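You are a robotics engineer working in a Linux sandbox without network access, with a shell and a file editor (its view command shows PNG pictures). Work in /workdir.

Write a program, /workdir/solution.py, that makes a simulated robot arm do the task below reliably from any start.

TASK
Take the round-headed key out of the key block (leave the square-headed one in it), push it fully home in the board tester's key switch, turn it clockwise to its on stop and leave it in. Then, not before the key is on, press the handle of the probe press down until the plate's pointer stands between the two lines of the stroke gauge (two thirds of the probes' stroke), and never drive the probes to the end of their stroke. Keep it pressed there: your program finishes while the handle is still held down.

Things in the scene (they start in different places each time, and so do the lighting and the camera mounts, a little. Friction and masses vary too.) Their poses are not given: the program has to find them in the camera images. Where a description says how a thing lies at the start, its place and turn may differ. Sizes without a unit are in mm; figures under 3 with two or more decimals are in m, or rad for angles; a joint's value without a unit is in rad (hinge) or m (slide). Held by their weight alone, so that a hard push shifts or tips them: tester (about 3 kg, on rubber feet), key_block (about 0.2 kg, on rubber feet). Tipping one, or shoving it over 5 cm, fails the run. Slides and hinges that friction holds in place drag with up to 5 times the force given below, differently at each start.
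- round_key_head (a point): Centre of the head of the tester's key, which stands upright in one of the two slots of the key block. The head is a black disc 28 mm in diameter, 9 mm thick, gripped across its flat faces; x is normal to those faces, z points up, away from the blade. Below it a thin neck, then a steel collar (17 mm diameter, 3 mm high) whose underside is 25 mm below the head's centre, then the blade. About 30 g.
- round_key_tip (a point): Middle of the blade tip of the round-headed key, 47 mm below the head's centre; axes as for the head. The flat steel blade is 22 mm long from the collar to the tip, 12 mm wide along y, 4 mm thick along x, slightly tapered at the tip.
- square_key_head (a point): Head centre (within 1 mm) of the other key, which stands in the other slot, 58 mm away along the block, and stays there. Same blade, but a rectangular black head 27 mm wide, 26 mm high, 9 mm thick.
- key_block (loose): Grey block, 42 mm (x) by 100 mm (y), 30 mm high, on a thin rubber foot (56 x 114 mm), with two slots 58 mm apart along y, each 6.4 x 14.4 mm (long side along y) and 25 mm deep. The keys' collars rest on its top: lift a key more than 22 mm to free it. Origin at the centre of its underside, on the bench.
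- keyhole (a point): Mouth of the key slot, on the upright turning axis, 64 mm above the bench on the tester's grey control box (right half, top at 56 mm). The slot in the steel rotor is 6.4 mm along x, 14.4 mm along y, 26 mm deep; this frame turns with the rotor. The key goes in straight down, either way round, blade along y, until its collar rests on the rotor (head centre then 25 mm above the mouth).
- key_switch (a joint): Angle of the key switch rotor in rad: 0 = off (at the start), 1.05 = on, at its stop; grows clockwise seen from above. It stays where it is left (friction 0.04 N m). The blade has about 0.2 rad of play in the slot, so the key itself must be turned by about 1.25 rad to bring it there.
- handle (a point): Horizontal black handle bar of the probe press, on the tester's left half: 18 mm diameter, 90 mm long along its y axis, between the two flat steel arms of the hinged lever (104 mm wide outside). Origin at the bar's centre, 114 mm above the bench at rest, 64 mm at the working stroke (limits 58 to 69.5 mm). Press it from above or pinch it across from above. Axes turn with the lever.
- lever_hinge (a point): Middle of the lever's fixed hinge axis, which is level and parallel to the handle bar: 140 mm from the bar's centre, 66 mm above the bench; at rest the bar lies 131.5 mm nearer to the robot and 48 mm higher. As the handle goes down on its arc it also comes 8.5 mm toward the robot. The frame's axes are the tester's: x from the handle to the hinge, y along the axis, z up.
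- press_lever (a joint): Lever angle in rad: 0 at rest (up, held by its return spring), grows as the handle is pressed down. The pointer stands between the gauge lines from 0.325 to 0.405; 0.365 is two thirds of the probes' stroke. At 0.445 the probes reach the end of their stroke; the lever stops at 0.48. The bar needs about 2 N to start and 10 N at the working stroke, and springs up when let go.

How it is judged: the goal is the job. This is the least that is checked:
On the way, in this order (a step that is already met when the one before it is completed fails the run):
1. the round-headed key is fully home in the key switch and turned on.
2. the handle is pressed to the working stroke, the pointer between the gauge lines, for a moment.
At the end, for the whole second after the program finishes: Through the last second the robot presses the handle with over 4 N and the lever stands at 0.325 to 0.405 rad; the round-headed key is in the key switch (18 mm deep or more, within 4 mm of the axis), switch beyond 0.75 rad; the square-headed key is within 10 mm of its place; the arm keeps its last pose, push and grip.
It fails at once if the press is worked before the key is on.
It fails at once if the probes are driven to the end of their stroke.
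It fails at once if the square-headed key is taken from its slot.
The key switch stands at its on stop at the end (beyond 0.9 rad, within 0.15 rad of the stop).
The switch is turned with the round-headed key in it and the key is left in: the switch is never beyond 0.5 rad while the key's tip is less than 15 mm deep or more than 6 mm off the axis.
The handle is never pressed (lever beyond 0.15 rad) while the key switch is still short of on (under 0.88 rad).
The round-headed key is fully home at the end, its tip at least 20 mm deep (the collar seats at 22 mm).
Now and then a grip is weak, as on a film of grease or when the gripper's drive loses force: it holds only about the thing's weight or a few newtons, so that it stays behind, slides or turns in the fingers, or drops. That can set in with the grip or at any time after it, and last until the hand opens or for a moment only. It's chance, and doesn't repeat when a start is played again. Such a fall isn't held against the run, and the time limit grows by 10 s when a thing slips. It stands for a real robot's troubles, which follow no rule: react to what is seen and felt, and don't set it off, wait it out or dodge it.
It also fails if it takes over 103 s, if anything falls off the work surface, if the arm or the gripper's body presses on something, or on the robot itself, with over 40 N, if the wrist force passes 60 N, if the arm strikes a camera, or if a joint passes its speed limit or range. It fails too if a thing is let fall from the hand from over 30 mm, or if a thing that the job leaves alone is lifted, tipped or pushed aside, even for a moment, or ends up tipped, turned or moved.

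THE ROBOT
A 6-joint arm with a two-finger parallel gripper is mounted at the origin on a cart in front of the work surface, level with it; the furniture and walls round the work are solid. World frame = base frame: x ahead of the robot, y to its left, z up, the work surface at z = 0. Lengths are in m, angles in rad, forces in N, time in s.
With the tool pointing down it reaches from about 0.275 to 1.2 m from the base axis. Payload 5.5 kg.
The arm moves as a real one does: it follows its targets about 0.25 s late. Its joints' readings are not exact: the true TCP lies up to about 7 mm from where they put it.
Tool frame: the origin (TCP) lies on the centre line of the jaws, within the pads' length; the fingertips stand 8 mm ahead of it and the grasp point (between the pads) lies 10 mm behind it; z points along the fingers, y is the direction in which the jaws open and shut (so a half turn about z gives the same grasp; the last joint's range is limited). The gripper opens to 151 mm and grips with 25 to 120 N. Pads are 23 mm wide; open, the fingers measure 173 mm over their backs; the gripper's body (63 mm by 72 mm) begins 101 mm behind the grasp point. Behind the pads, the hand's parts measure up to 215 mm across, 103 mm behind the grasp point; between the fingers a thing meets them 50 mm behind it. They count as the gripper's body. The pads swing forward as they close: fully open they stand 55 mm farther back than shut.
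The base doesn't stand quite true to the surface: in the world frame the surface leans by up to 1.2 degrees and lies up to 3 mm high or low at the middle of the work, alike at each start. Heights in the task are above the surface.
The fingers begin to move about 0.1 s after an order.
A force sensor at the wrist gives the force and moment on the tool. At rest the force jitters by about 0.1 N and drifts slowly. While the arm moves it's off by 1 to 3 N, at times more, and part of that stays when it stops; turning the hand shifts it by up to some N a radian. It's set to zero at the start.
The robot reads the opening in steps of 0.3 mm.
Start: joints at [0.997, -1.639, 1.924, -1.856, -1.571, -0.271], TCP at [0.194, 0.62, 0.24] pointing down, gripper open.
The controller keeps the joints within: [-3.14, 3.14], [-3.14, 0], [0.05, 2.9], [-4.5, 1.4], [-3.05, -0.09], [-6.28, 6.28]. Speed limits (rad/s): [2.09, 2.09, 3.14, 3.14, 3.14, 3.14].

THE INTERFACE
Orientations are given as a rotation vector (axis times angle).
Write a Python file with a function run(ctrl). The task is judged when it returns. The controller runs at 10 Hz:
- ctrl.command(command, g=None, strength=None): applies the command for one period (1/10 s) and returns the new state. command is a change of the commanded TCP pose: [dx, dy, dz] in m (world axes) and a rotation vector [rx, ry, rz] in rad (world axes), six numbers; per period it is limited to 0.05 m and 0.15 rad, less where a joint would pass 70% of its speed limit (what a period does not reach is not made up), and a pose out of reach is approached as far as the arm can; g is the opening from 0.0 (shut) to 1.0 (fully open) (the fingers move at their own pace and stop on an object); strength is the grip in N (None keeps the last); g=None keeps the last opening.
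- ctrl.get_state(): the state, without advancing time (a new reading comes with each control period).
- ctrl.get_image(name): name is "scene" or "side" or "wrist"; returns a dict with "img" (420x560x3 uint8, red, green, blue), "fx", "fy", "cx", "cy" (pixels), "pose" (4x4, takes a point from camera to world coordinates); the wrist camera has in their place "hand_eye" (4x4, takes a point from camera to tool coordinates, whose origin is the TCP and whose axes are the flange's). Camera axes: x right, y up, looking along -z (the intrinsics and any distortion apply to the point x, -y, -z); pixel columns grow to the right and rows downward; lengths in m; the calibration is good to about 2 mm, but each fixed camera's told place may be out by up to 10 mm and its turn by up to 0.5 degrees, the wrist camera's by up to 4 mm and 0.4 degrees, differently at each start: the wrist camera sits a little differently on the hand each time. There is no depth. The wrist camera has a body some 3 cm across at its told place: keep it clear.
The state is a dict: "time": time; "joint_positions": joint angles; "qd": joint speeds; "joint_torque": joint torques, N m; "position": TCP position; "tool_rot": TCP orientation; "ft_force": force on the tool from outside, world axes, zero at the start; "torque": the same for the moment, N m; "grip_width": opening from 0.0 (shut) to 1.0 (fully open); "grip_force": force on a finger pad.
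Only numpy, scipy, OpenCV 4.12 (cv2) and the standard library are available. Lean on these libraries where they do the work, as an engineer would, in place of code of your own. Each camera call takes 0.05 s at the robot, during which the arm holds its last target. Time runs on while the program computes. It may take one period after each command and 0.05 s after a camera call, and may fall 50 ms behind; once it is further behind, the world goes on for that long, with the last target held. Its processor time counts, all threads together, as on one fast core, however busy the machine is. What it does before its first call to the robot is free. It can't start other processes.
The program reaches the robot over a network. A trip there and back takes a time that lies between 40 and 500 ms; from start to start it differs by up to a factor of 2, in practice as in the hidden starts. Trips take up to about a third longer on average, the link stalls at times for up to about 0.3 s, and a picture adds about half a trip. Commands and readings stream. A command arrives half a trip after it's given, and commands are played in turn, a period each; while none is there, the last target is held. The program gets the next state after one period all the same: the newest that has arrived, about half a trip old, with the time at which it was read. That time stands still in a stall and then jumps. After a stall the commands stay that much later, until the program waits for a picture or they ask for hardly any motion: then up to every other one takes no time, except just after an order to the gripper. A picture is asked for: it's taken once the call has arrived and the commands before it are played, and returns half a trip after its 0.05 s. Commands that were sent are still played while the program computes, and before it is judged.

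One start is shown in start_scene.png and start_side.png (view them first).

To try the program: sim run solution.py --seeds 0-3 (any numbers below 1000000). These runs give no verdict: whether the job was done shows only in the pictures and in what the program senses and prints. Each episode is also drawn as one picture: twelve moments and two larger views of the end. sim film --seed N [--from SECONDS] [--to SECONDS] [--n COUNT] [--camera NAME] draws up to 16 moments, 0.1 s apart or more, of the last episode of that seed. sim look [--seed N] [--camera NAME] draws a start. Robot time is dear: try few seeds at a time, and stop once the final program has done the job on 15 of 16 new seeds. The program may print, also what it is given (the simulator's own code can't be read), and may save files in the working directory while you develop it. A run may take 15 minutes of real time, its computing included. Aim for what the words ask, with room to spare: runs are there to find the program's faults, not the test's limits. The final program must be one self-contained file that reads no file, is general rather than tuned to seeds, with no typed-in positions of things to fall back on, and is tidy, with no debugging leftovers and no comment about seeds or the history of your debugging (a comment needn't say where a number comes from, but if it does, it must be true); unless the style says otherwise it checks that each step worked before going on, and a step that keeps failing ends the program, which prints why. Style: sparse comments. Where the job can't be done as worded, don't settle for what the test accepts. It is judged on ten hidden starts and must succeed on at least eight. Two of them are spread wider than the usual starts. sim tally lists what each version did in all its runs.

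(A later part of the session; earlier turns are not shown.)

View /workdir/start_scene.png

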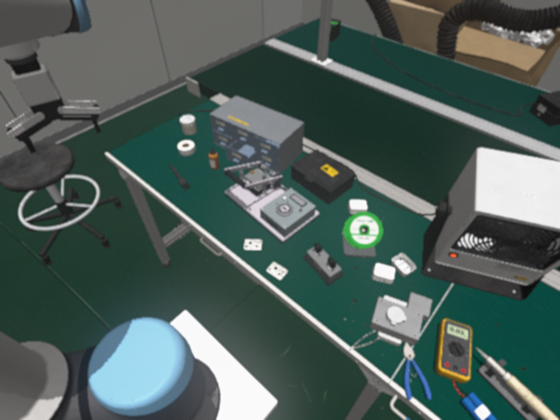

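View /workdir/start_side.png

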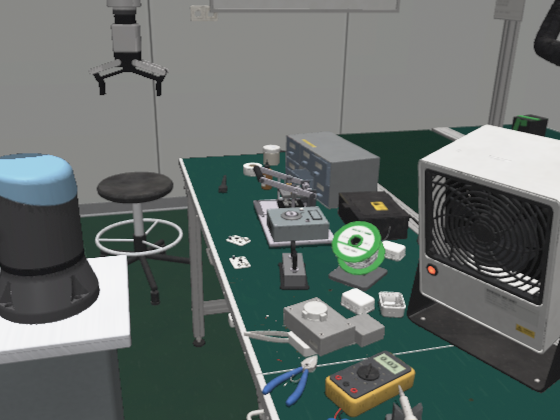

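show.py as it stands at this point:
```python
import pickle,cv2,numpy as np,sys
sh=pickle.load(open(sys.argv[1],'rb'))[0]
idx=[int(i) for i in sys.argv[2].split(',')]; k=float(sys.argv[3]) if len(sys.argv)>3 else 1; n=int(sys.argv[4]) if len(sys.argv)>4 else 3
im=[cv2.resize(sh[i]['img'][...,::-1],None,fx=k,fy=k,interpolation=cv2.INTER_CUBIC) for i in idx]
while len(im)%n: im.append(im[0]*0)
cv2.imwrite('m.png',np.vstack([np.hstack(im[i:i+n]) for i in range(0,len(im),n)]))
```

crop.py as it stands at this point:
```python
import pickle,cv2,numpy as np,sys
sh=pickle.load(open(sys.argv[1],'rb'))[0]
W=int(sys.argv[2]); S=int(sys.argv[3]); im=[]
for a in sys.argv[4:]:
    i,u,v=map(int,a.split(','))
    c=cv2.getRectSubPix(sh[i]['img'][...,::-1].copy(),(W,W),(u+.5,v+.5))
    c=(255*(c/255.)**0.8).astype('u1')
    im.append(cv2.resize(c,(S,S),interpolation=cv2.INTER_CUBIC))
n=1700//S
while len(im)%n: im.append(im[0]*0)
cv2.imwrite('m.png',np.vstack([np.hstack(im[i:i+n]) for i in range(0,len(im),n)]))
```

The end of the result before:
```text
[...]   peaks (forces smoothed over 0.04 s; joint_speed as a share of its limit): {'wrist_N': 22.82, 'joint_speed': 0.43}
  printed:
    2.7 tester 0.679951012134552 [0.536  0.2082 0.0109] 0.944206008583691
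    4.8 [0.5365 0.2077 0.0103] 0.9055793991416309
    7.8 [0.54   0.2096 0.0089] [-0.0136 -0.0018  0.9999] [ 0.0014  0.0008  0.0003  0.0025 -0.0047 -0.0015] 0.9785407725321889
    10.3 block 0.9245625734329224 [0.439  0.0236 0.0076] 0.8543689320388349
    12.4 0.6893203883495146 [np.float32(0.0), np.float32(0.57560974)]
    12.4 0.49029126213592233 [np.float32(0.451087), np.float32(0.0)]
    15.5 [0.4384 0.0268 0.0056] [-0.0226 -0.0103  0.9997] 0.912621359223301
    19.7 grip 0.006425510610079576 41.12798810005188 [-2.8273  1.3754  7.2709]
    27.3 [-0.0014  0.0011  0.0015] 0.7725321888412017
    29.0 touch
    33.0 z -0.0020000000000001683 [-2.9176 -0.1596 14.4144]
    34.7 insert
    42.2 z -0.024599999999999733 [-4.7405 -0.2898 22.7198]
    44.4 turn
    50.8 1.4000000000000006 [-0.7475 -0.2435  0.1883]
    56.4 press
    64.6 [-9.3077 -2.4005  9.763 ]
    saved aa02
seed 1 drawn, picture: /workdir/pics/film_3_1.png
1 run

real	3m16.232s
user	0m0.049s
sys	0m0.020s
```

```bash
cd /workdir; cat > plot.py <<'E'
import pickle,sys,numpy as np
np.set_printoptions(suppress=True,linewidth=200)
from scipy.spatial.transform import Rotation as Rot
sh,log=pickle.load(open(sys.argv[1],'rb'))
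for r in sys.argv[2:]:
    a,b,k=map(float,r.split(','))
    for s,p,c,kw in [l for l in log if a<=l[0]['time']<=b][::int(k)]:
        R=Rot.from_rotvec(s['tool_rot']).as_matrix()
        print('%.2f'%s['time'],(p*1e3).round(1),(s['position']*1e3).round(2),'yaw %.3f'%np.arctan2(R[1,0],R[0,0]),'F',s['ft_force'].round(1),'M',s['torque'].round(2),'w %.1f %.1f'%(s['grip_width']*151,s['grip_force']))
    print()
E
python3 plot.py d/r_aa02.pkl 17.5,23,2 30.5,33.2,1 35,42.5,2 44,51,2 57,65,2; python3 show.py d/r_aa02.pkl 0,1,2,3,4,5,6,7,8,11,13,14,16,17,18
```

View /workdir/m.png

```text
17.69 [421.6  50.8  56.5] [421.64  50.76  56.51] yaw 2.138 F [0.3 0.8 0. ] M [-0.05  0.06  0.  ] w 29.9 0.0
17.90 [421.6  50.8  56.5] [421.64  50.77  56.49] yaw 2.138 F [0.3 0.8 0.1] M [-0.04  0.06 -0.02] w 29.9 0.0
18.10 [421.6  50.8  56.5] [421.63  50.77  56.48] yaw 2.138 F [0.4 0.7 0.1] M [-0.05  0.06 -0.  ] w 23.7 0.0
18.28 [421.6  50.8  56.5] [421.82  50.71  56.73] yaw 2.138 F [-3.4  1.4  8.4] M [0.36 1.44 0.02] w 6.7 40.2
18.49 [421.6  50.8  56.5] [421.72  50.73  56.58] yaw 2.138 F [-0.2  0.6  0. ] M [-0.05  0.07 -0.  ] w 8.7 6.0
18.70 [421.6  50.8  56.5] [421.63  50.77  56.49] yaw 2.138 F [0.1 0.6 0.4] M [-0.02  0.07  0.  ] w 8.9 2.4
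18.89 [421.6  50.8  56.5] [421.65  50.76  56.51] yaw 2.138 F [0.1 0.5 0.3] M [-0.01  0.06 -0.01] w 8.9 2.4
19.10 [421.6  50.8  56.5] [421.86  50.71  56.77] yaw 2.138 F [-2.8  1.6  7.4] M [0.44 1.18 0.02] w 6.4 41.1
19.89 [421.6  50.7  59.5] [421.86  50.74  56.75] yaw 2.138 F [-2.8  1.5  7.2] M [0.43 1.17 0.01] w 6.4 41.1
20.08 [421.4  50.7  67.2] [421.86  50.72  56.77] yaw 2.138 F [-2.8  1.4  7.4] M [0.42 1.17 0.02] w 6.4 41.1
20.28 [421.1  50.5  77.7] [421.61  50.77  57.02] yaw 2.138 F [-0.2  0.4 -0.6] M [-0.05  0.08  0.  ] w 6.4 40.0
20.49 [420.9  50.4  89.2] [421.47  50.74  60.53] yaw 2.138 F [ 0.4  0.3 -0.9] M [-0.06  0.06 -0.  ] w 6.4 40.0
20.69 [420.7  50.3  99.8] [421.35  50.65  67.86] yaw 2.138 F [ 0.  -0.1  0.2] M [-0.04  0.07 -0.01] w 6.4 40.0
20.88 [420.5  50.2 107.5] [421.19  50.55  77.4 ] yaw 2.138 F [-0.5 -0.7 -0.9] M [-0.06  0.05 -0.01] w 6.4 40.0
21.09 [420.4  50.2 110.5] [420.97  50.41  88.79] yaw 2.138 F [ 0.4 -0.2 -0.4] M [-0.06  0.06 -0.02] w 6.4 40.0
21.29 [420.4  50.2 110.5] [420.77  50.29  98.86] yaw 2.138 F [ 0.7  1.1 -0.5] M [-0.05  0.06 -0.  ] w 6.4 40.0
21.49 [420.4  50.2 110.5] [420.59  50.22 106.12] yaw 2.138 F [-0.1  0.5 -0.4] M [-0.05  0.06  0.  ] w 6.4 40.0
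22.29 [420.3  50.2 115.1] [420.39  50.21 110.42] yaw 2.138 F [ 0.3  0.5 -0.2] M [-0.04  0.06 -0.01] w 6.4 40.0
22.49 [419.8  49.9 139.6] [420.37  50.23 110.42] yaw 2.138 F [ 0.3  0.5 -0.2] M [-0.05  0.05 -0.01] w 6.4 40.0
22.69 [419.4  49.7 155.4] [420.28  50.23 111.08] yaw 2.138 F [ 0.6  0.1 -0.2] M [-0.05  0.06 -0.01] w 6.4 40.0
22.89 [419.4  49.7 155.4] [420.09  50.11 120.48] yaw 2.138 F [ 1.2  1.  -0.9] M [-0.04  0.06 -0.02] w 6.4 40.0

30.56 [545.4 210.5 118.1] [545.38 210.53 119.34] yaw 1.747 F [ 0.5  0.8 -0.3] M [-0.05 -0.01 -0.  ] w 6.4 40.0
30.66 [545.4 210.5 117.9] [545.39 210.53 119.14] yaw 1.747 F [ 0.4  0.8 -0.4] M [-0.04 -0.01 -0.01] w 6.4 40.0
30.76 [545.4 210.5 117.7] [545.38 210.55 118.95] yaw 1.747 F [ 0.3  0.8 -0.5] M [-0.06 -0.01 -0.  ] w 6.4 40.0
30.86 [545.4 210.5 117.5] [545.4  210.53 118.75] yaw 1.747 F [ 0.4  0.8 -0.2] M [-0.05 -0.01 -0.01] w 6.4 40.0
30.96 [545.4 210.6 117.3] [545.37 210.53 118.53] yaw 1.747 F [ 0.6  0.7 -0.5] M [-0.05 -0.01 -0.01] w 6.4 40.0
31.06 [545.4 210.6 117.1] [545.39 210.54 118.33] yaw 1.747 F [ 0.4  0.6 -0.4] M [-0.05 -0.01 -0.01] w 6.4 40.0
31.16 [545.4 210.6 116.9] [545.4  210.53 118.14] yaw 1.747 F [ 0.3  0.6 -0.6] M [-0.05 -0.02 -0.01] w 6.4 40.0
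31.26 [545.4 210.6 116.7] [545.4  210.53 117.95] yaw 1.747 F [ 0.4  0.7 -0.2] M [-0.04 -0.01 -0.01] w 6.4 40.0
31.36 [545.4 210.6 116.5] [545.38 210.55 117.73] yaw 1.747 F [ 0.3  0.4 -0.2] M [-0.05 -0.01  0.  ] w 6.4 40.0
31.46 [545.4 210.6 116.3] [545.4  210.54 117.55] yaw 1.747 F [ 0.3  0.6 -0.1] M [-0.05 -0.01  0.  ] w 6.4 40.0
31.55 [545.4 210.6 116.1] [545.39 210.54 117.36] yaw 1.747 F [ 0.3  0.4 -0.2] M [-0.05 -0.01 -0.  ] w 6.4 40.0
31.64 [545.4 210.6 115.9] [545.39 210.54 117.19] yaw 1.747 F [ 0.3  0.4 -0.2] M [-0.05 -0.01  0.  ] w 6.4 40.0
31.76 [545.4 210.6 115.7] [545.41 210.55 116.97] yaw 1.747 F [-0.   0.5  0.9] M [-0.06  0.09 -0.  ] w 6.4 40.1
31.85 [545.4 210.6 115.5] [545.52 210.56 116.91] yaw 1.747 F [-0.5  0.5  2.6] M [-0.06  0.21 -0.  ] w 6.4 40.4
31.96 [545.4 210.6 115.3] [545.61 210.59 116.79] yaw 1.747 F [-0.8  0.5  4.3] M [-0.09  0.38  0.01] w 6.4 40.7
32.06 [545.4 210.6 115.3] [545.73 210.57 116.72] yaw 1.747 F [-1.   0.3  5.9] M [-0.09  0.51  0.01] w 6.4 40.9
32.15 [545.4 210.6 115.3] [545.82 210.59 116.65] yaw 1.747 F [-1.5  0.3  7.4] M [-0.1   0.66  0.01] w 6.4 41.1
32.26 [545.4 210.6 115.3] [545.94 210.6  116.56] yaw 1.747 F [-1.9  0.2  9.2] M [-0.11  0.78  0.  ] w 6.4 41.4
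32.36 [545.4 210.6 115.3] [546.01 210.6  116.48] yaw 1.747 F [-2.4  0.2 11.1] M [-0.11  0.87  0.01] w 6.4 41.7
32.46 [545.4 210.6 115.3] [546.13 210.61 116.42] yaw 1.747 F [-2.5  0.3 12.6] M [-0.13  1.06  0.01] w 6.4 41.9
32.56 [545.4 210.6 115.3] [546.19 210.63 116.37] yaw 1.747 F [-2.8  0.1 13.4] M [-0.13  1.2   0.01] w 6.4 42.0
32.66 [545.4 210.6 115.3] [546.24 210.64 116.37] yaw 1.747 F [-1.9  0.1 13.3] M [-0.1   0.87  0.01] w 6.4 42.0
32.76 [545.4 210.6 115.3] [546.31 210.64 116.37] yaw 1.747 F [-2.3  0.2 13.7] M [-0.11  0.97  0.01] w 6.4 42.0
32.84 [545.4 210.6 115.3] [546.3  210.64 116.36] yaw 1.747 F [-2.4  0.2 13.7] M [-0.1   0.99  0.02] w 6.4 42.0
32.95 [545.4 210.6 115.3] [546.3  210.63 116.35] yaw 1.747 F [-2.5  0.2 13.9] M [-0.11  1.01  0.01] w 6.4 42.0
33.06 [545.4 210.6 116.9] [546.3  210.64 116.37] yaw 1.747 F [-2.3  0.1 13.8] M [-0.11  1.01  0.01] w 6.4 42.0
33.16 [545.4 210.5 119.8] [546.3  210.64 116.36] yaw 1.747 F [-2.4  0.2 13.9] M [-0.11  1.02  0.01] w 6.4 42.0

35.07 [538.5 209.3 120.1] [538.48 209.27 121.28] yaw 1.747 F [0.4 0.1 0. ] M [-0.05 -0.02 -0.  ] w 6.4 40.0
35.27 [538.5 209.3 119.5] [538.49 209.28 121.14] yaw 1.747 F [ 0.2  0.1 -0. ] M [-0.05 -0.01 -0.01] w 6.4 40.0
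35.44 [538.5 209.3 118.9] [538.5  209.29 120.76] yaw 1.747 F [0.3 0.2 0.2] M [-0.05 -0.01 -0.  ] w 6.4 40.0
35.66 [538.5 209.3 118.3] [538.49 209.29 120.13] yaw 1.747 F [ 0.1  0.1 -0.1] M [-0.06 -0.01 -0.01] w 6.4 40.0
35.87 [538.5 209.3 117.7] [538.49 209.3  119.53] yaw 1.747 F [-0.   0.5  0.1] M [-0.04 -0.01  0.  ] w 6.4 40.0
36.07 [538.5 209.3 117.1] [538.49 209.3  118.93] yaw 1.747 F [0.1 0.4 0.1] M [-0.05 -0.01 -0.01] w 6.4 40.0
36.27 [538.5 209.3 116.5] [538.5  209.31 118.34] yaw 1.747 F [-0.2  0.4  0.2] M [-0.05 -0.01 -0.  ] w 6.4 40.0
36.47 [538.5 209.3 115.9] [538.5  209.31 117.73] yaw 1.747 F [-0.2  0.1  0.2] M [-0.05 -0.01  0.  ] w 6.4 40.0
36.67 [538.5 209.4 115.3] [538.49 209.34 117.13] yaw 1.747 F [0.1 0.1 0.1] M [-0.05 -0.01 -0.  ] w 6.4 40.0
36.87 [538.5 209.4 114.7] [538.51 209.33 116.55] yaw 1.747 F [ 0.2  0.  -0. ] M [-0.05 -0.01 -0.01] w 6.4 40.0
37.07 [538.5 209.4 114.1] [538.5  209.34 115.92] yaw 1.747 F [0.2 0.1 0.1] M [-0.04 -0.02 -0.  ] w 6.4 40.0
37.27 [538.5 209.4 113.5] [538.51 209.36 115.34] yaw 1.747 F [0.  0.2 0. ] M [-0.05 -0.01 -0.01] w 6.4 40.0
37.46 [538.5 209.4 112.2] [538.48 209.37 114.74] yaw 1.747 F [0.5 0.2 0. ] M [-0.05 -0.01 -0.01] w 6.4 40.0
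37.67 [538.5 209.4 110.2] [538.51 209.36 114.14] yaw 1.747 F [ 0.4  0.2 -0.2] M [-0.05 -0.01 -0.01] w 6.4 40.0
37.87 [538.5 209.4 108.2] [538.5  209.37 113.48] yaw 1.747 F [ 0.2  0.2 -0.2] M [-0.05 -0.01 -0.  ] w 6.4 40.0
38.07 [538.5 209.5 106.2] [538.51 209.38 112.13] yaw 1.747 F [ 0.   0.7 -0.4] M [-0.05 -0.01 -0.01] w 6.4 40.0
38.27 [538.5 209.5 104.2] [538.52 209.4  110.29] yaw 1.747 F [ 0.9  0.4 -0.2] M [-0.05 -0.01 -0.01] w 6.4 40.0
38.47 [538.5 209.5 102.2] [538.52 209.43 108.32] yaw 1.747 F [ 0.4  0.3 -0.2] M [-0.06 -0.01 -0.01] w 6.4 40.0
38.66 [538.5 209.5 100.2] [538.52 209.46 106.41] yaw 1.747 F [0.6 0.5 0.1] M [-0.05 -0.01 -0.01] w 6.4 40.0
38.87 [538.5 209.5  99.6] [538.52 209.49 104.34] yaw 1.747 F [ 0.5  0.5 -0.4] M [-0.05 -0.01 -0.01] w 6.4 40.0
39.07 [538.6 209.6  99. ] [538.51 209.5  102.33] yaw 1.747 F [ 0.3  0.5 -0.1] M [-0.05 -0.02 -0.01] w 6.4 40.0
39.27 [538.6 209.6  98.4] [538.51 209.52 100.67] yaw 1.747 F [0.1 0.6 0.1] M [-0.04 -0.01  0.  ] w 6.4 40.0
39.46 [538.6 209.6  97.8] [538.51 209.54  99.77] yaw 1.747 F [ 0.2  0.7 -0.1] M [-0.05 -0.01 -0.  ] w 6.4 40.0
39.67 [538.6 209.6  97.2] [538.51 209.56  99.04] yaw 1.747 F [0.3 0.6 0. ] M [-0.04 -0.01 -0.  ] w 6.4 40.0
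39.85 [538.6 209.6  96.6] [538.51 209.55  98.49] yaw 1.747 F [-0.   0.6 -0.1] M [-0.06 -0.01 -0.  ] w 6.4 40.0
40.07 [538.6 209.6  96. ] [538.53 209.57  97.85] yaw 1.747 F [ 0.1  0.3 -0.2] M [-0.05 -0.02 -0.01] w 6.4 40.0
40.27 [538.6 209.6  95.4] [538.53 209.57  97.24] yaw 1.747 F [ 0.2  0.5 -0.1] M [-0.06 -0.01 -0.01] w 6.4 40.0
40.47 [538.6 209.6  94.8] [538.53 209.58  96.63] yaw 1.747 F [-0.   0.6 -0. ] M [-0.05 -0.01  0.  ] w 6.4 40.0
40.67 [538.6 209.6  94.2] [538.54 209.6   96.05] yaw 1.747 F [ 0.1  0.4 -0.1] M [-0.05 -0.01 -0.01] w 6.4 40.0
40.87 [538.6 209.6  93.6] [538.53 209.59  95.44] yaw 1.747 F [ 0.2  0.6 -0. ] M [-0.05 -0.02 -0.01] w 6.4 40.0
41.07 [538.6 209.6  93. ] [538.56 209.62  94.88] yaw 1.747 F [0.1 0.7 2. ] M [-0.06  0.14 -0.  ] w 6.4 40.2
41.27 [538.6 209.6  92.7] [538.93 209.63  94.66] yaw 1.747 F [-0.9  0.4  7.9] M [-0.09  0.52  0.  ] w 6.4 41.1
41.46 [538.6 209.6  92.7] [539.32 209.68  94.52] yaw 1.747 F [-2.3  0.1 14.2] M [-0.13  0.93  0.01] w 6.4 42.0
41.67 [538.6 209.6  92.7] [539.74 209.7   94.35] yaw 1.747 F [-3.7  0.2 19.7] M [-0.19  1.49  0.02] w 6.4 43.0
41.87 [538.6 209.6  92.7] [539.9  209.72  94.28] yaw 1.747 F [-4.1 -0.4 22.3] M [-0.2   1.59  0.02] w 6.4 43.4
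42.06 [538.6 209.6  92.7] [539.97 209.72  94.26] yaw 1.747 F [-4.1 -0.1 22.5] M [-0.2   1.65  0.02] w 6.4 43.5
42.27 [538.6 209.6  92.7] [539.97 209.71  94.26] yaw 1.747 F [-4.4 -0.1 23. ] M [-0.21  1.73  0.02] w 6.4 43.5
42.46 [538.6 209.6  92.7] [539.99 209.71  94.28] yaw 1.747 F [-4.2 -0.1 22.9] M [-0.21  1.73  0.02] w 6.4 43.5

44.06 [538.6 209.6  94.2] [539.53 209.68  94.62] yaw 1.747 F [1.2 0.2 8. ] M [-0.01 -0.49 -0.01] w 6.4 41.2
44.25 [538.6 209.6  94.2] [539.24 209.64  94.7 ] yaw 1.747 F [0.9 0.3 5.8] M [-0.05 -0.37 -0.  ] w 6.4 40.9
44.46 [538.6 209.6  94.2] [539.16 209.64  94.72] yaw 1.747 F [1.  0.3 5.2] M [-0.05 -0.37 -0.  ] w 6.4 40.8
44.66 [538.6 209.6  94.2] [539.15 209.64  94.74] yaw 1.747 F [0.9 0.3 5. ] M [-0.05 -0.37 -0.01] w 6.4 40.8
44.85 [538.6 209.6  94.2] [539.12 209.64  94.72] yaw 1.743 F [ 1.1 -0.1  5. ] M [-0.01 -0.29  0.01] w 6.4 40.8
45.06 [538.6 209.6  94.2] [539.07 209.67  94.71] yaw 1.697 F [0.3 0.2 5.4] M [ 0.04 -0.05  0.  ] w 6.4 40.9
45.26 [538.6 209.6  94.2] [539.06 209.68  94.71] yaw 1.626 F [0.2 0.7 5.7] M [ 0.04 -0.03  0.01] w 6.4 40.9
45.44 [538.6 209.6  94.2] [539.06 209.68  94.7 ] yaw 1.555 F [-0.3  0.4  6.2] M [ 0.03  0.03 -0.  ] w 6.4 40.9
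45.65 [538.6 209.6  94.2] [539.04 209.65  94.7 ] yaw 1.472 F [-0.3  0.   5.7] M [0.01 0.16 0.05] w 6.4 40.9
45.83 [538.6 209.6  94.2] [539.05 209.67  94.71] yaw 1.399 F [-0.1 -0.1  5.6] M [-0.    0.05  0.04] w 6.4 40.9
46.06 [538.6 209.6  94.2] [539.06 209.69  94.69] yaw 1.309 F [0.  0.6 5.4] M [-0.04 -0.05  0.04] w 6.4 40.8
46.26 [538.6 209.6  94.2] [539.05 209.63  94.68] yaw 1.229 F [ 0.2 -0.   5.5] M [-0.05 -0.15  0.04] w 6.4 40.8
46.44 [538.6 209.6  94.2] [539.07 209.66  94.69] yaw 1.155 F [-0.1  0.9  5.1] M [-0.07 -0.25  0.04] w 6.4 40.7
46.66 [538.6 209.6  94.2] [539.11 209.6   94.71] yaw 1.069 F [0.2 0.2 4.5] M [-0.12 -0.33  0.05] w 6.4 40.7
46.85 [538.6 209.6  94.2] [539.11 209.63  94.7 ] yaw 0.992 F [1.2 0.1 4.5] M [-0.14 -0.4   0.04] w 6.4 40.7
47.06 [538.6 209.6  94.2] [539.13 209.6   94.7 ] yaw 0.909 F [0.9 0.2 4.5] M [-0.2  -0.49  0.04] w 6.4 40.6
47.25 [538.6 209.6  94.2] [539.14 209.59  94.72] yaw 0.832 F [ 1.  -0.1  4.6] M [-0.23 -0.56  0.04] w 6.4 40.6
47.46 [538.6 209.6  94.2] [539.14 209.58  94.71] yaw 0.749 F [ 1.5 -0.8  5. ] M [-0.29 -0.64  0.03] w 6.4 40.6
47.66 [538.6 209.6  94.2] [539.15 209.57  94.7 ] yaw 0.672 F [ 1.8 -0.9  4. ] M [-0.34 -0.7   0.03] w 6.4 40.6
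47.86 [538.6 209.6  94.2] [539.17 209.56  94.71] yaw 0.626 F [ 1.9 -0.5  4.2] M [-0.39 -0.74  0.04] w 6.4 40.6
48.06 [538.6 209.6  94.2] [539.17 209.56  94.7 ] yaw 0.599 F [ 2.3 -1.   4.4] M [-0.41 -0.75  0.04] w 6.4 40.5
48.26 [538.6 209.6  94.2] [539.17 209.54  94.71] yaw 0.578 F [ 1.8 -0.9  4.1] M [-0.42 -0.77  0.03] w 6.4 40.5
48.46 [538.6 209.6  94.2] [539.15 209.55  94.69] yaw 0.558 F [ 1.9 -0.9  3.9] M [-0.44 -0.78  0.04] w 6.4 40.5
48.66 [538.6 209.6  94.2] [539.17 209.55  94.7 ] yaw 0.538 F [ 1.5 -0.8  3.6] M [-0.45 -0.79  0.04] w 6.4 40.5
48.86 [538.6 209.6  94.2] [539.15 209.53  94.69] yaw 0.518 F [ 2.  -0.9  3.8] M [-0.48 -0.81  0.04] w 6.4 40.5
49.06 [538.6 209.6  94.2] [539.16 209.55  94.71] yaw 0.498 F [ 2.  -1.5  4.2] M [-0.49 -0.82  0.03] w 6.4 40.5
49.25 [538.6 209.6  94.2] [539.19 209.53  94.71] yaw 0.479 F [ 2.  -1.1  3.9] M [-0.5  -0.82  0.03] w 6.4 40.5
49.46 [538.6 209.6  94.2] [539.17 209.51  94.7 ] yaw 0.458 F [ 1.9 -1.4  3.2] M [-0.52 -0.83  0.03] w 6.4 40.5
49.66 [538.6 209.6  94.2] [539.17 209.53  94.72] yaw 0.438 F [ 1.5 -1.5  3.6] M [-0.54 -0.84  0.04] w 6.4 40.5
49.86 [538.6 209.6  94.2] [539.17 209.54  94.7 ] yaw 0.418 F [ 1.9 -1.7  4.2] M [-0.58 -0.78  0.06] w 6.4 40.5
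50.06 [538.6 209.6  94.2] [539.16 209.5   94.69] yaw 0.398 F [ 1.3 -1.4  4.1] M [-0.67 -0.71  0.1 ] w 6.4 40.6
50.26 [538.6 209.6  94.2] [539.14 209.51  94.7 ] yaw 0.378 F [ 1.4 -1.7  4.4] M [-0.75 -0.62  0.13] w 6.4 40.6
50.46 [538.6 209.6  94.2] [539.16 209.49  94.7 ] yaw 0.359 F [ 0.8 -1.8  4.6] M [-0.79 -0.64  0.17] w 6.4 40.6
50.66 [538.6 209.6  94.2] [539.14 209.46  94.7 ] yaw 0.350 F [ 1.2 -1.9  4.8] M [-0.79 -0.63  0.19] w 6.4 40.6
50.86 [538.6 209.6  94.2] [539.15 209.45  94.7 ] yaw 0.347 F [ 1.3 -2.   4.8] M [-0.8  -0.63  0.19] w 6.4 40.6

57.08 [455.4 350.6 153. ] [455.46 350.48 160.77] yaw 0.176 F [-0.   0.5  0.2] M [-0.04 -0.    0.  ] w 0.0 0.0
57.27 [455.4 350.6 153. ] [455.39 350.5  155.2 ] yaw 0.176 F [-0.5  0.9 -0.8] M [-0.04 -0.    0.01] w 0.0 0.0
57.47 [455.4 350.6 153. ] [455.39 350.52 153.5 ] yaw 0.176 F [-0.1  0.3  0.3] M [-0.04 -0.01  0.01] w 0.0 0.0
57.66 [455.4 350.6 152. ] [455.41 350.55 153.09] yaw 0.176 F [-0.1  0.5  0.4] M [-0.04 -0.01  0.  ] w 0.0 0.0
57.86 [455.4 350.6 150. ] [455.43 350.57 153.01] yaw 0.176 F [0.  0.7 0.6] M [-0.04 -0.02  0.02] w -0.0 0.0
58.08 [455.4 350.6 148. ] [455.43 350.55 152.9 ] yaw 0.176 F [-0.2  0.5  0.6] M [-0.05 -0.01  0.01] w 0.0 0.0
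58.27 [455.4 350.6 146. ] [455.43 350.56 151.81] yaw 0.176 F [-0.1  0.8  0.3] M [-0.04 -0.01  0.01] w 0.0 0.0
58.46 [455.4 350.7 144. ] [455.42 350.58 150.19] yaw 0.176 F [-0.6  0.   0.5] M [-0.05 -0.   -0.  ] w 0.0 0.0
58.67 [455.1 350.6 142. ] [455.4  350.59 148.16] yaw 0.176 F [-0.  -0.   0.3] M [-0.05 -0.01 -0.01] w 0.0 0.0
58.88 [454.4 350.5 140. ] [455.43 350.62 146.11] yaw 0.176 F [ 0.3  0.2 -0. ] M [-0.05 -0.01 -0.  ] w 0.0 0.0
59.08 [453.7 350.4 138. ] [455.41 350.65 144.12] yaw 0.176 F [-0.5 -0.1 -0.2] M [-0.05 -0.   -0.  ] w 0.0 0.0
59.26 [453.1 350.4 136. ] [455.08 350.61 142.27] yaw 0.176 F [-0.4  0.3  0.2] M [-0.05 -0.01 -0.  ] w 0.0 0.0
59.48 [452.5 350.3 134. ] [454.42 350.53 140.11] yaw 0.176 F [0.2 0.3 0.1] M [-0.05 -0.01  0.  ] w 0.0 0.0
59.67 [452.  350.2 132. ] [453.8  350.45 138.19] yaw 0.176 F [-1.4  0.1  2.7] M [-0.26  0.62  0.01] w 0.0 1.3
59.88 [451.5 350.1 130. ] [453.11 350.37 136.18] yaw 0.176 F [-2.7 -0.5  3.4] M [-0.37  1.07  0.01] w 0.0 1.7
60.08 [451.  350.1 128. ] [452.43 350.27 134.13] yaw 0.176 F [-4.3 -0.9  4. ] M [-0.48  1.5   0.02] w 0.0 2.0
60.27 [450.5 350.  126. ] [451.81 350.17 132.09] yaw 0.176 F [-4.8 -1.2  4.4] M [-0.5   1.63  0.01] w 0.0 2.2
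60.48 [450.1 350.  124. ] [451.24 350.1  130.07] yaw 0.176 F [-5.3 -1.9  4.5] M [-0.54  1.82  0.02] w 0.0 2.4
60.67 [449.7 349.9 121.9] [450.74 350.05 128.09] yaw 0.176 F [-5.4 -0.9  5.2] M [-0.57  2.    0.02] w 0.0 2.6
60.87 [449.3 349.9 119.9] [450.26 350.   126.15] yaw 0.176 F [-5.8 -1.6  5.5] M [-0.59  2.12  0.03] w 0.0 2.7
61.08 [449.  349.8 117.9] [449.82 349.94 124.06] yaw 0.176 F [-6.2 -1.   6. ] M [-0.61  2.21  0.02] w 0.0 2.8
61.27 [448.7 349.8 115.9] [449.4  349.9  122.09] yaw 0.176 F [-6.2 -1.5  6.3] M [-0.65  2.43  0.03] w 0.0 3.0
61.47 [448.4 349.8 113.9] [449.03 349.86 120.16] yaw 0.176 F [-6.4 -1.9  6.4] M [-0.63  2.38  0.02] w 0.0 3.1
61.67 [448.1 349.8 111.9] [448.65 349.8  118.06] yaw 0.176 F [-6.7 -1.8  7. ] M [-0.67  2.54  0.03] w 0.0 3.2
61.86 [447.9 349.7 109.9] [448.34 349.78 116.21] yaw 0.176 F [-6.9 -1.6  7.5] M [-0.69  2.64  0.03] w 0.0 3.3
62.08 [447.7 349.7 107.9] [448.01 349.76 114.05] yaw 0.176 F [-7.2 -1.8  7.6] M [-0.7   2.72  0.03] w 0.0 3.4
62.27 [447.6 349.7 105.9] [447.78 349.74 112.15] yaw 0.176 F [-7.6 -1.7  7.8] M [-0.74  2.89  0.04] w 0.0 3.7
62.48 [447.4 349.7 103.9] [447.51 349.72 110.06] yaw 0.176 F [-7.9 -1.7  7.5] M [-0.78  3.07  0.03] w 0.0 3.8
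62.67 [447.3 349.7 101.9] [447.27 349.71 108.04] yaw 0.176 F [-8.  -2.   8.1] M [-0.8   3.2   0.03] w 0.0 4.0
62.88 [447.2 349.7  99.9] [447.09 349.7  106.03] yaw 0.176 F [-8.1 -2.4  8. ] M [-0.83  3.31  0.03] w 0.0 4.1
63.06 [447.2 349.8  97.9] [446.98 349.7  104.22] yaw 0.176 F [-8.  -2.1  8.3] M [-0.79  3.16  0.04] w 0.0 4.2
63.27 [447.1 349.8  95.9] [446.83 349.7  102.04] yaw 0.176 F [-8.  -2.2  8.6] M [-0.83  3.36  0.04] w 0.0 4.3
63.48 [447.1 349.8  93.9] [446.71 349.71 100.02] yaw 0.176 F [-9.2 -2.3  8.6] M [-0.87  3.59  0.03] w 0.0 4.4
63.67 [447.1 349.8  93.9] [446.59 349.73  98.  ] yaw 0.176 F [-9.5 -2.3  9.6] M [-0.9   3.72  0.04] w 0.0 4.5
63.88 [447.1 349.8  93.9] [446.61 349.74  96.02] yaw 0.176 F [-8.8 -1.7  9.4] M [-0.86  3.58  0.04] w 0.0 4.6
```

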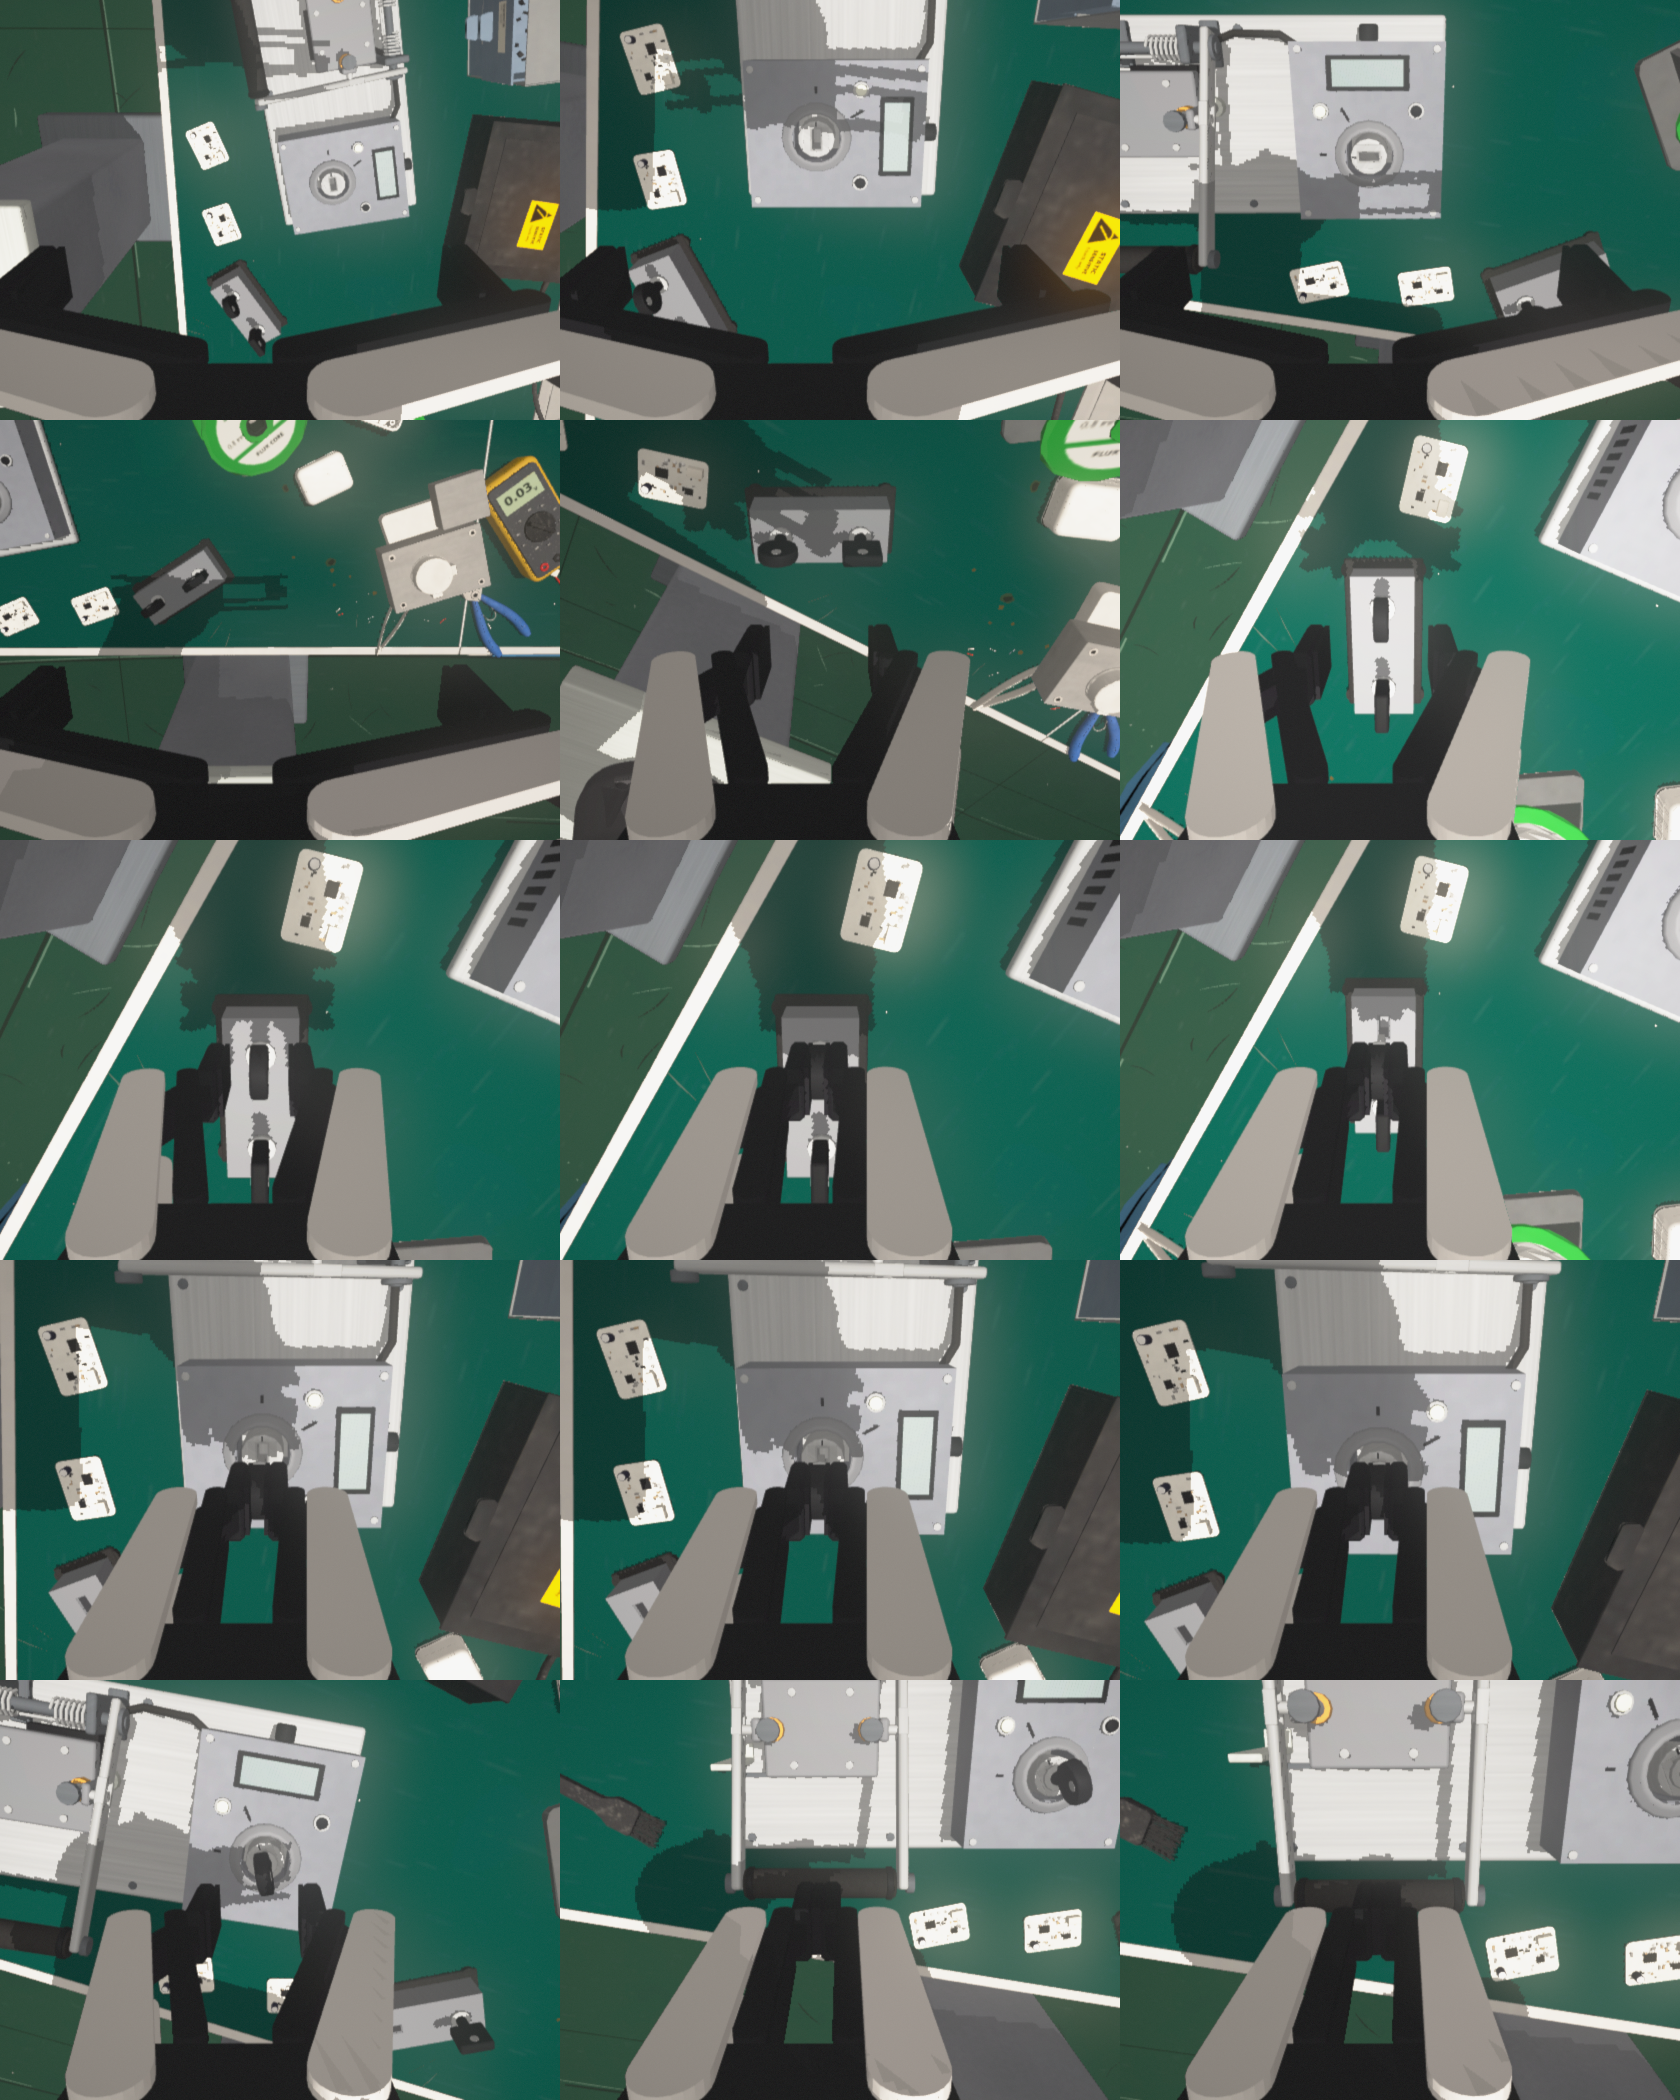

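```bash
cd /workdir; python3 crop.py d/r_aa02.pkl 110 420 5,262,200 6,262,220 7,262,220 8,262,210 9,262,210 10,262,210 11,262,200 13,262,200 14,262,200 15,262,200 16,262,180 17,500,100 12,300,220 19,280,215 17,170,100 18,150,90
```

View /workdir/m.png

View /workdir/pics/film_3_1.png

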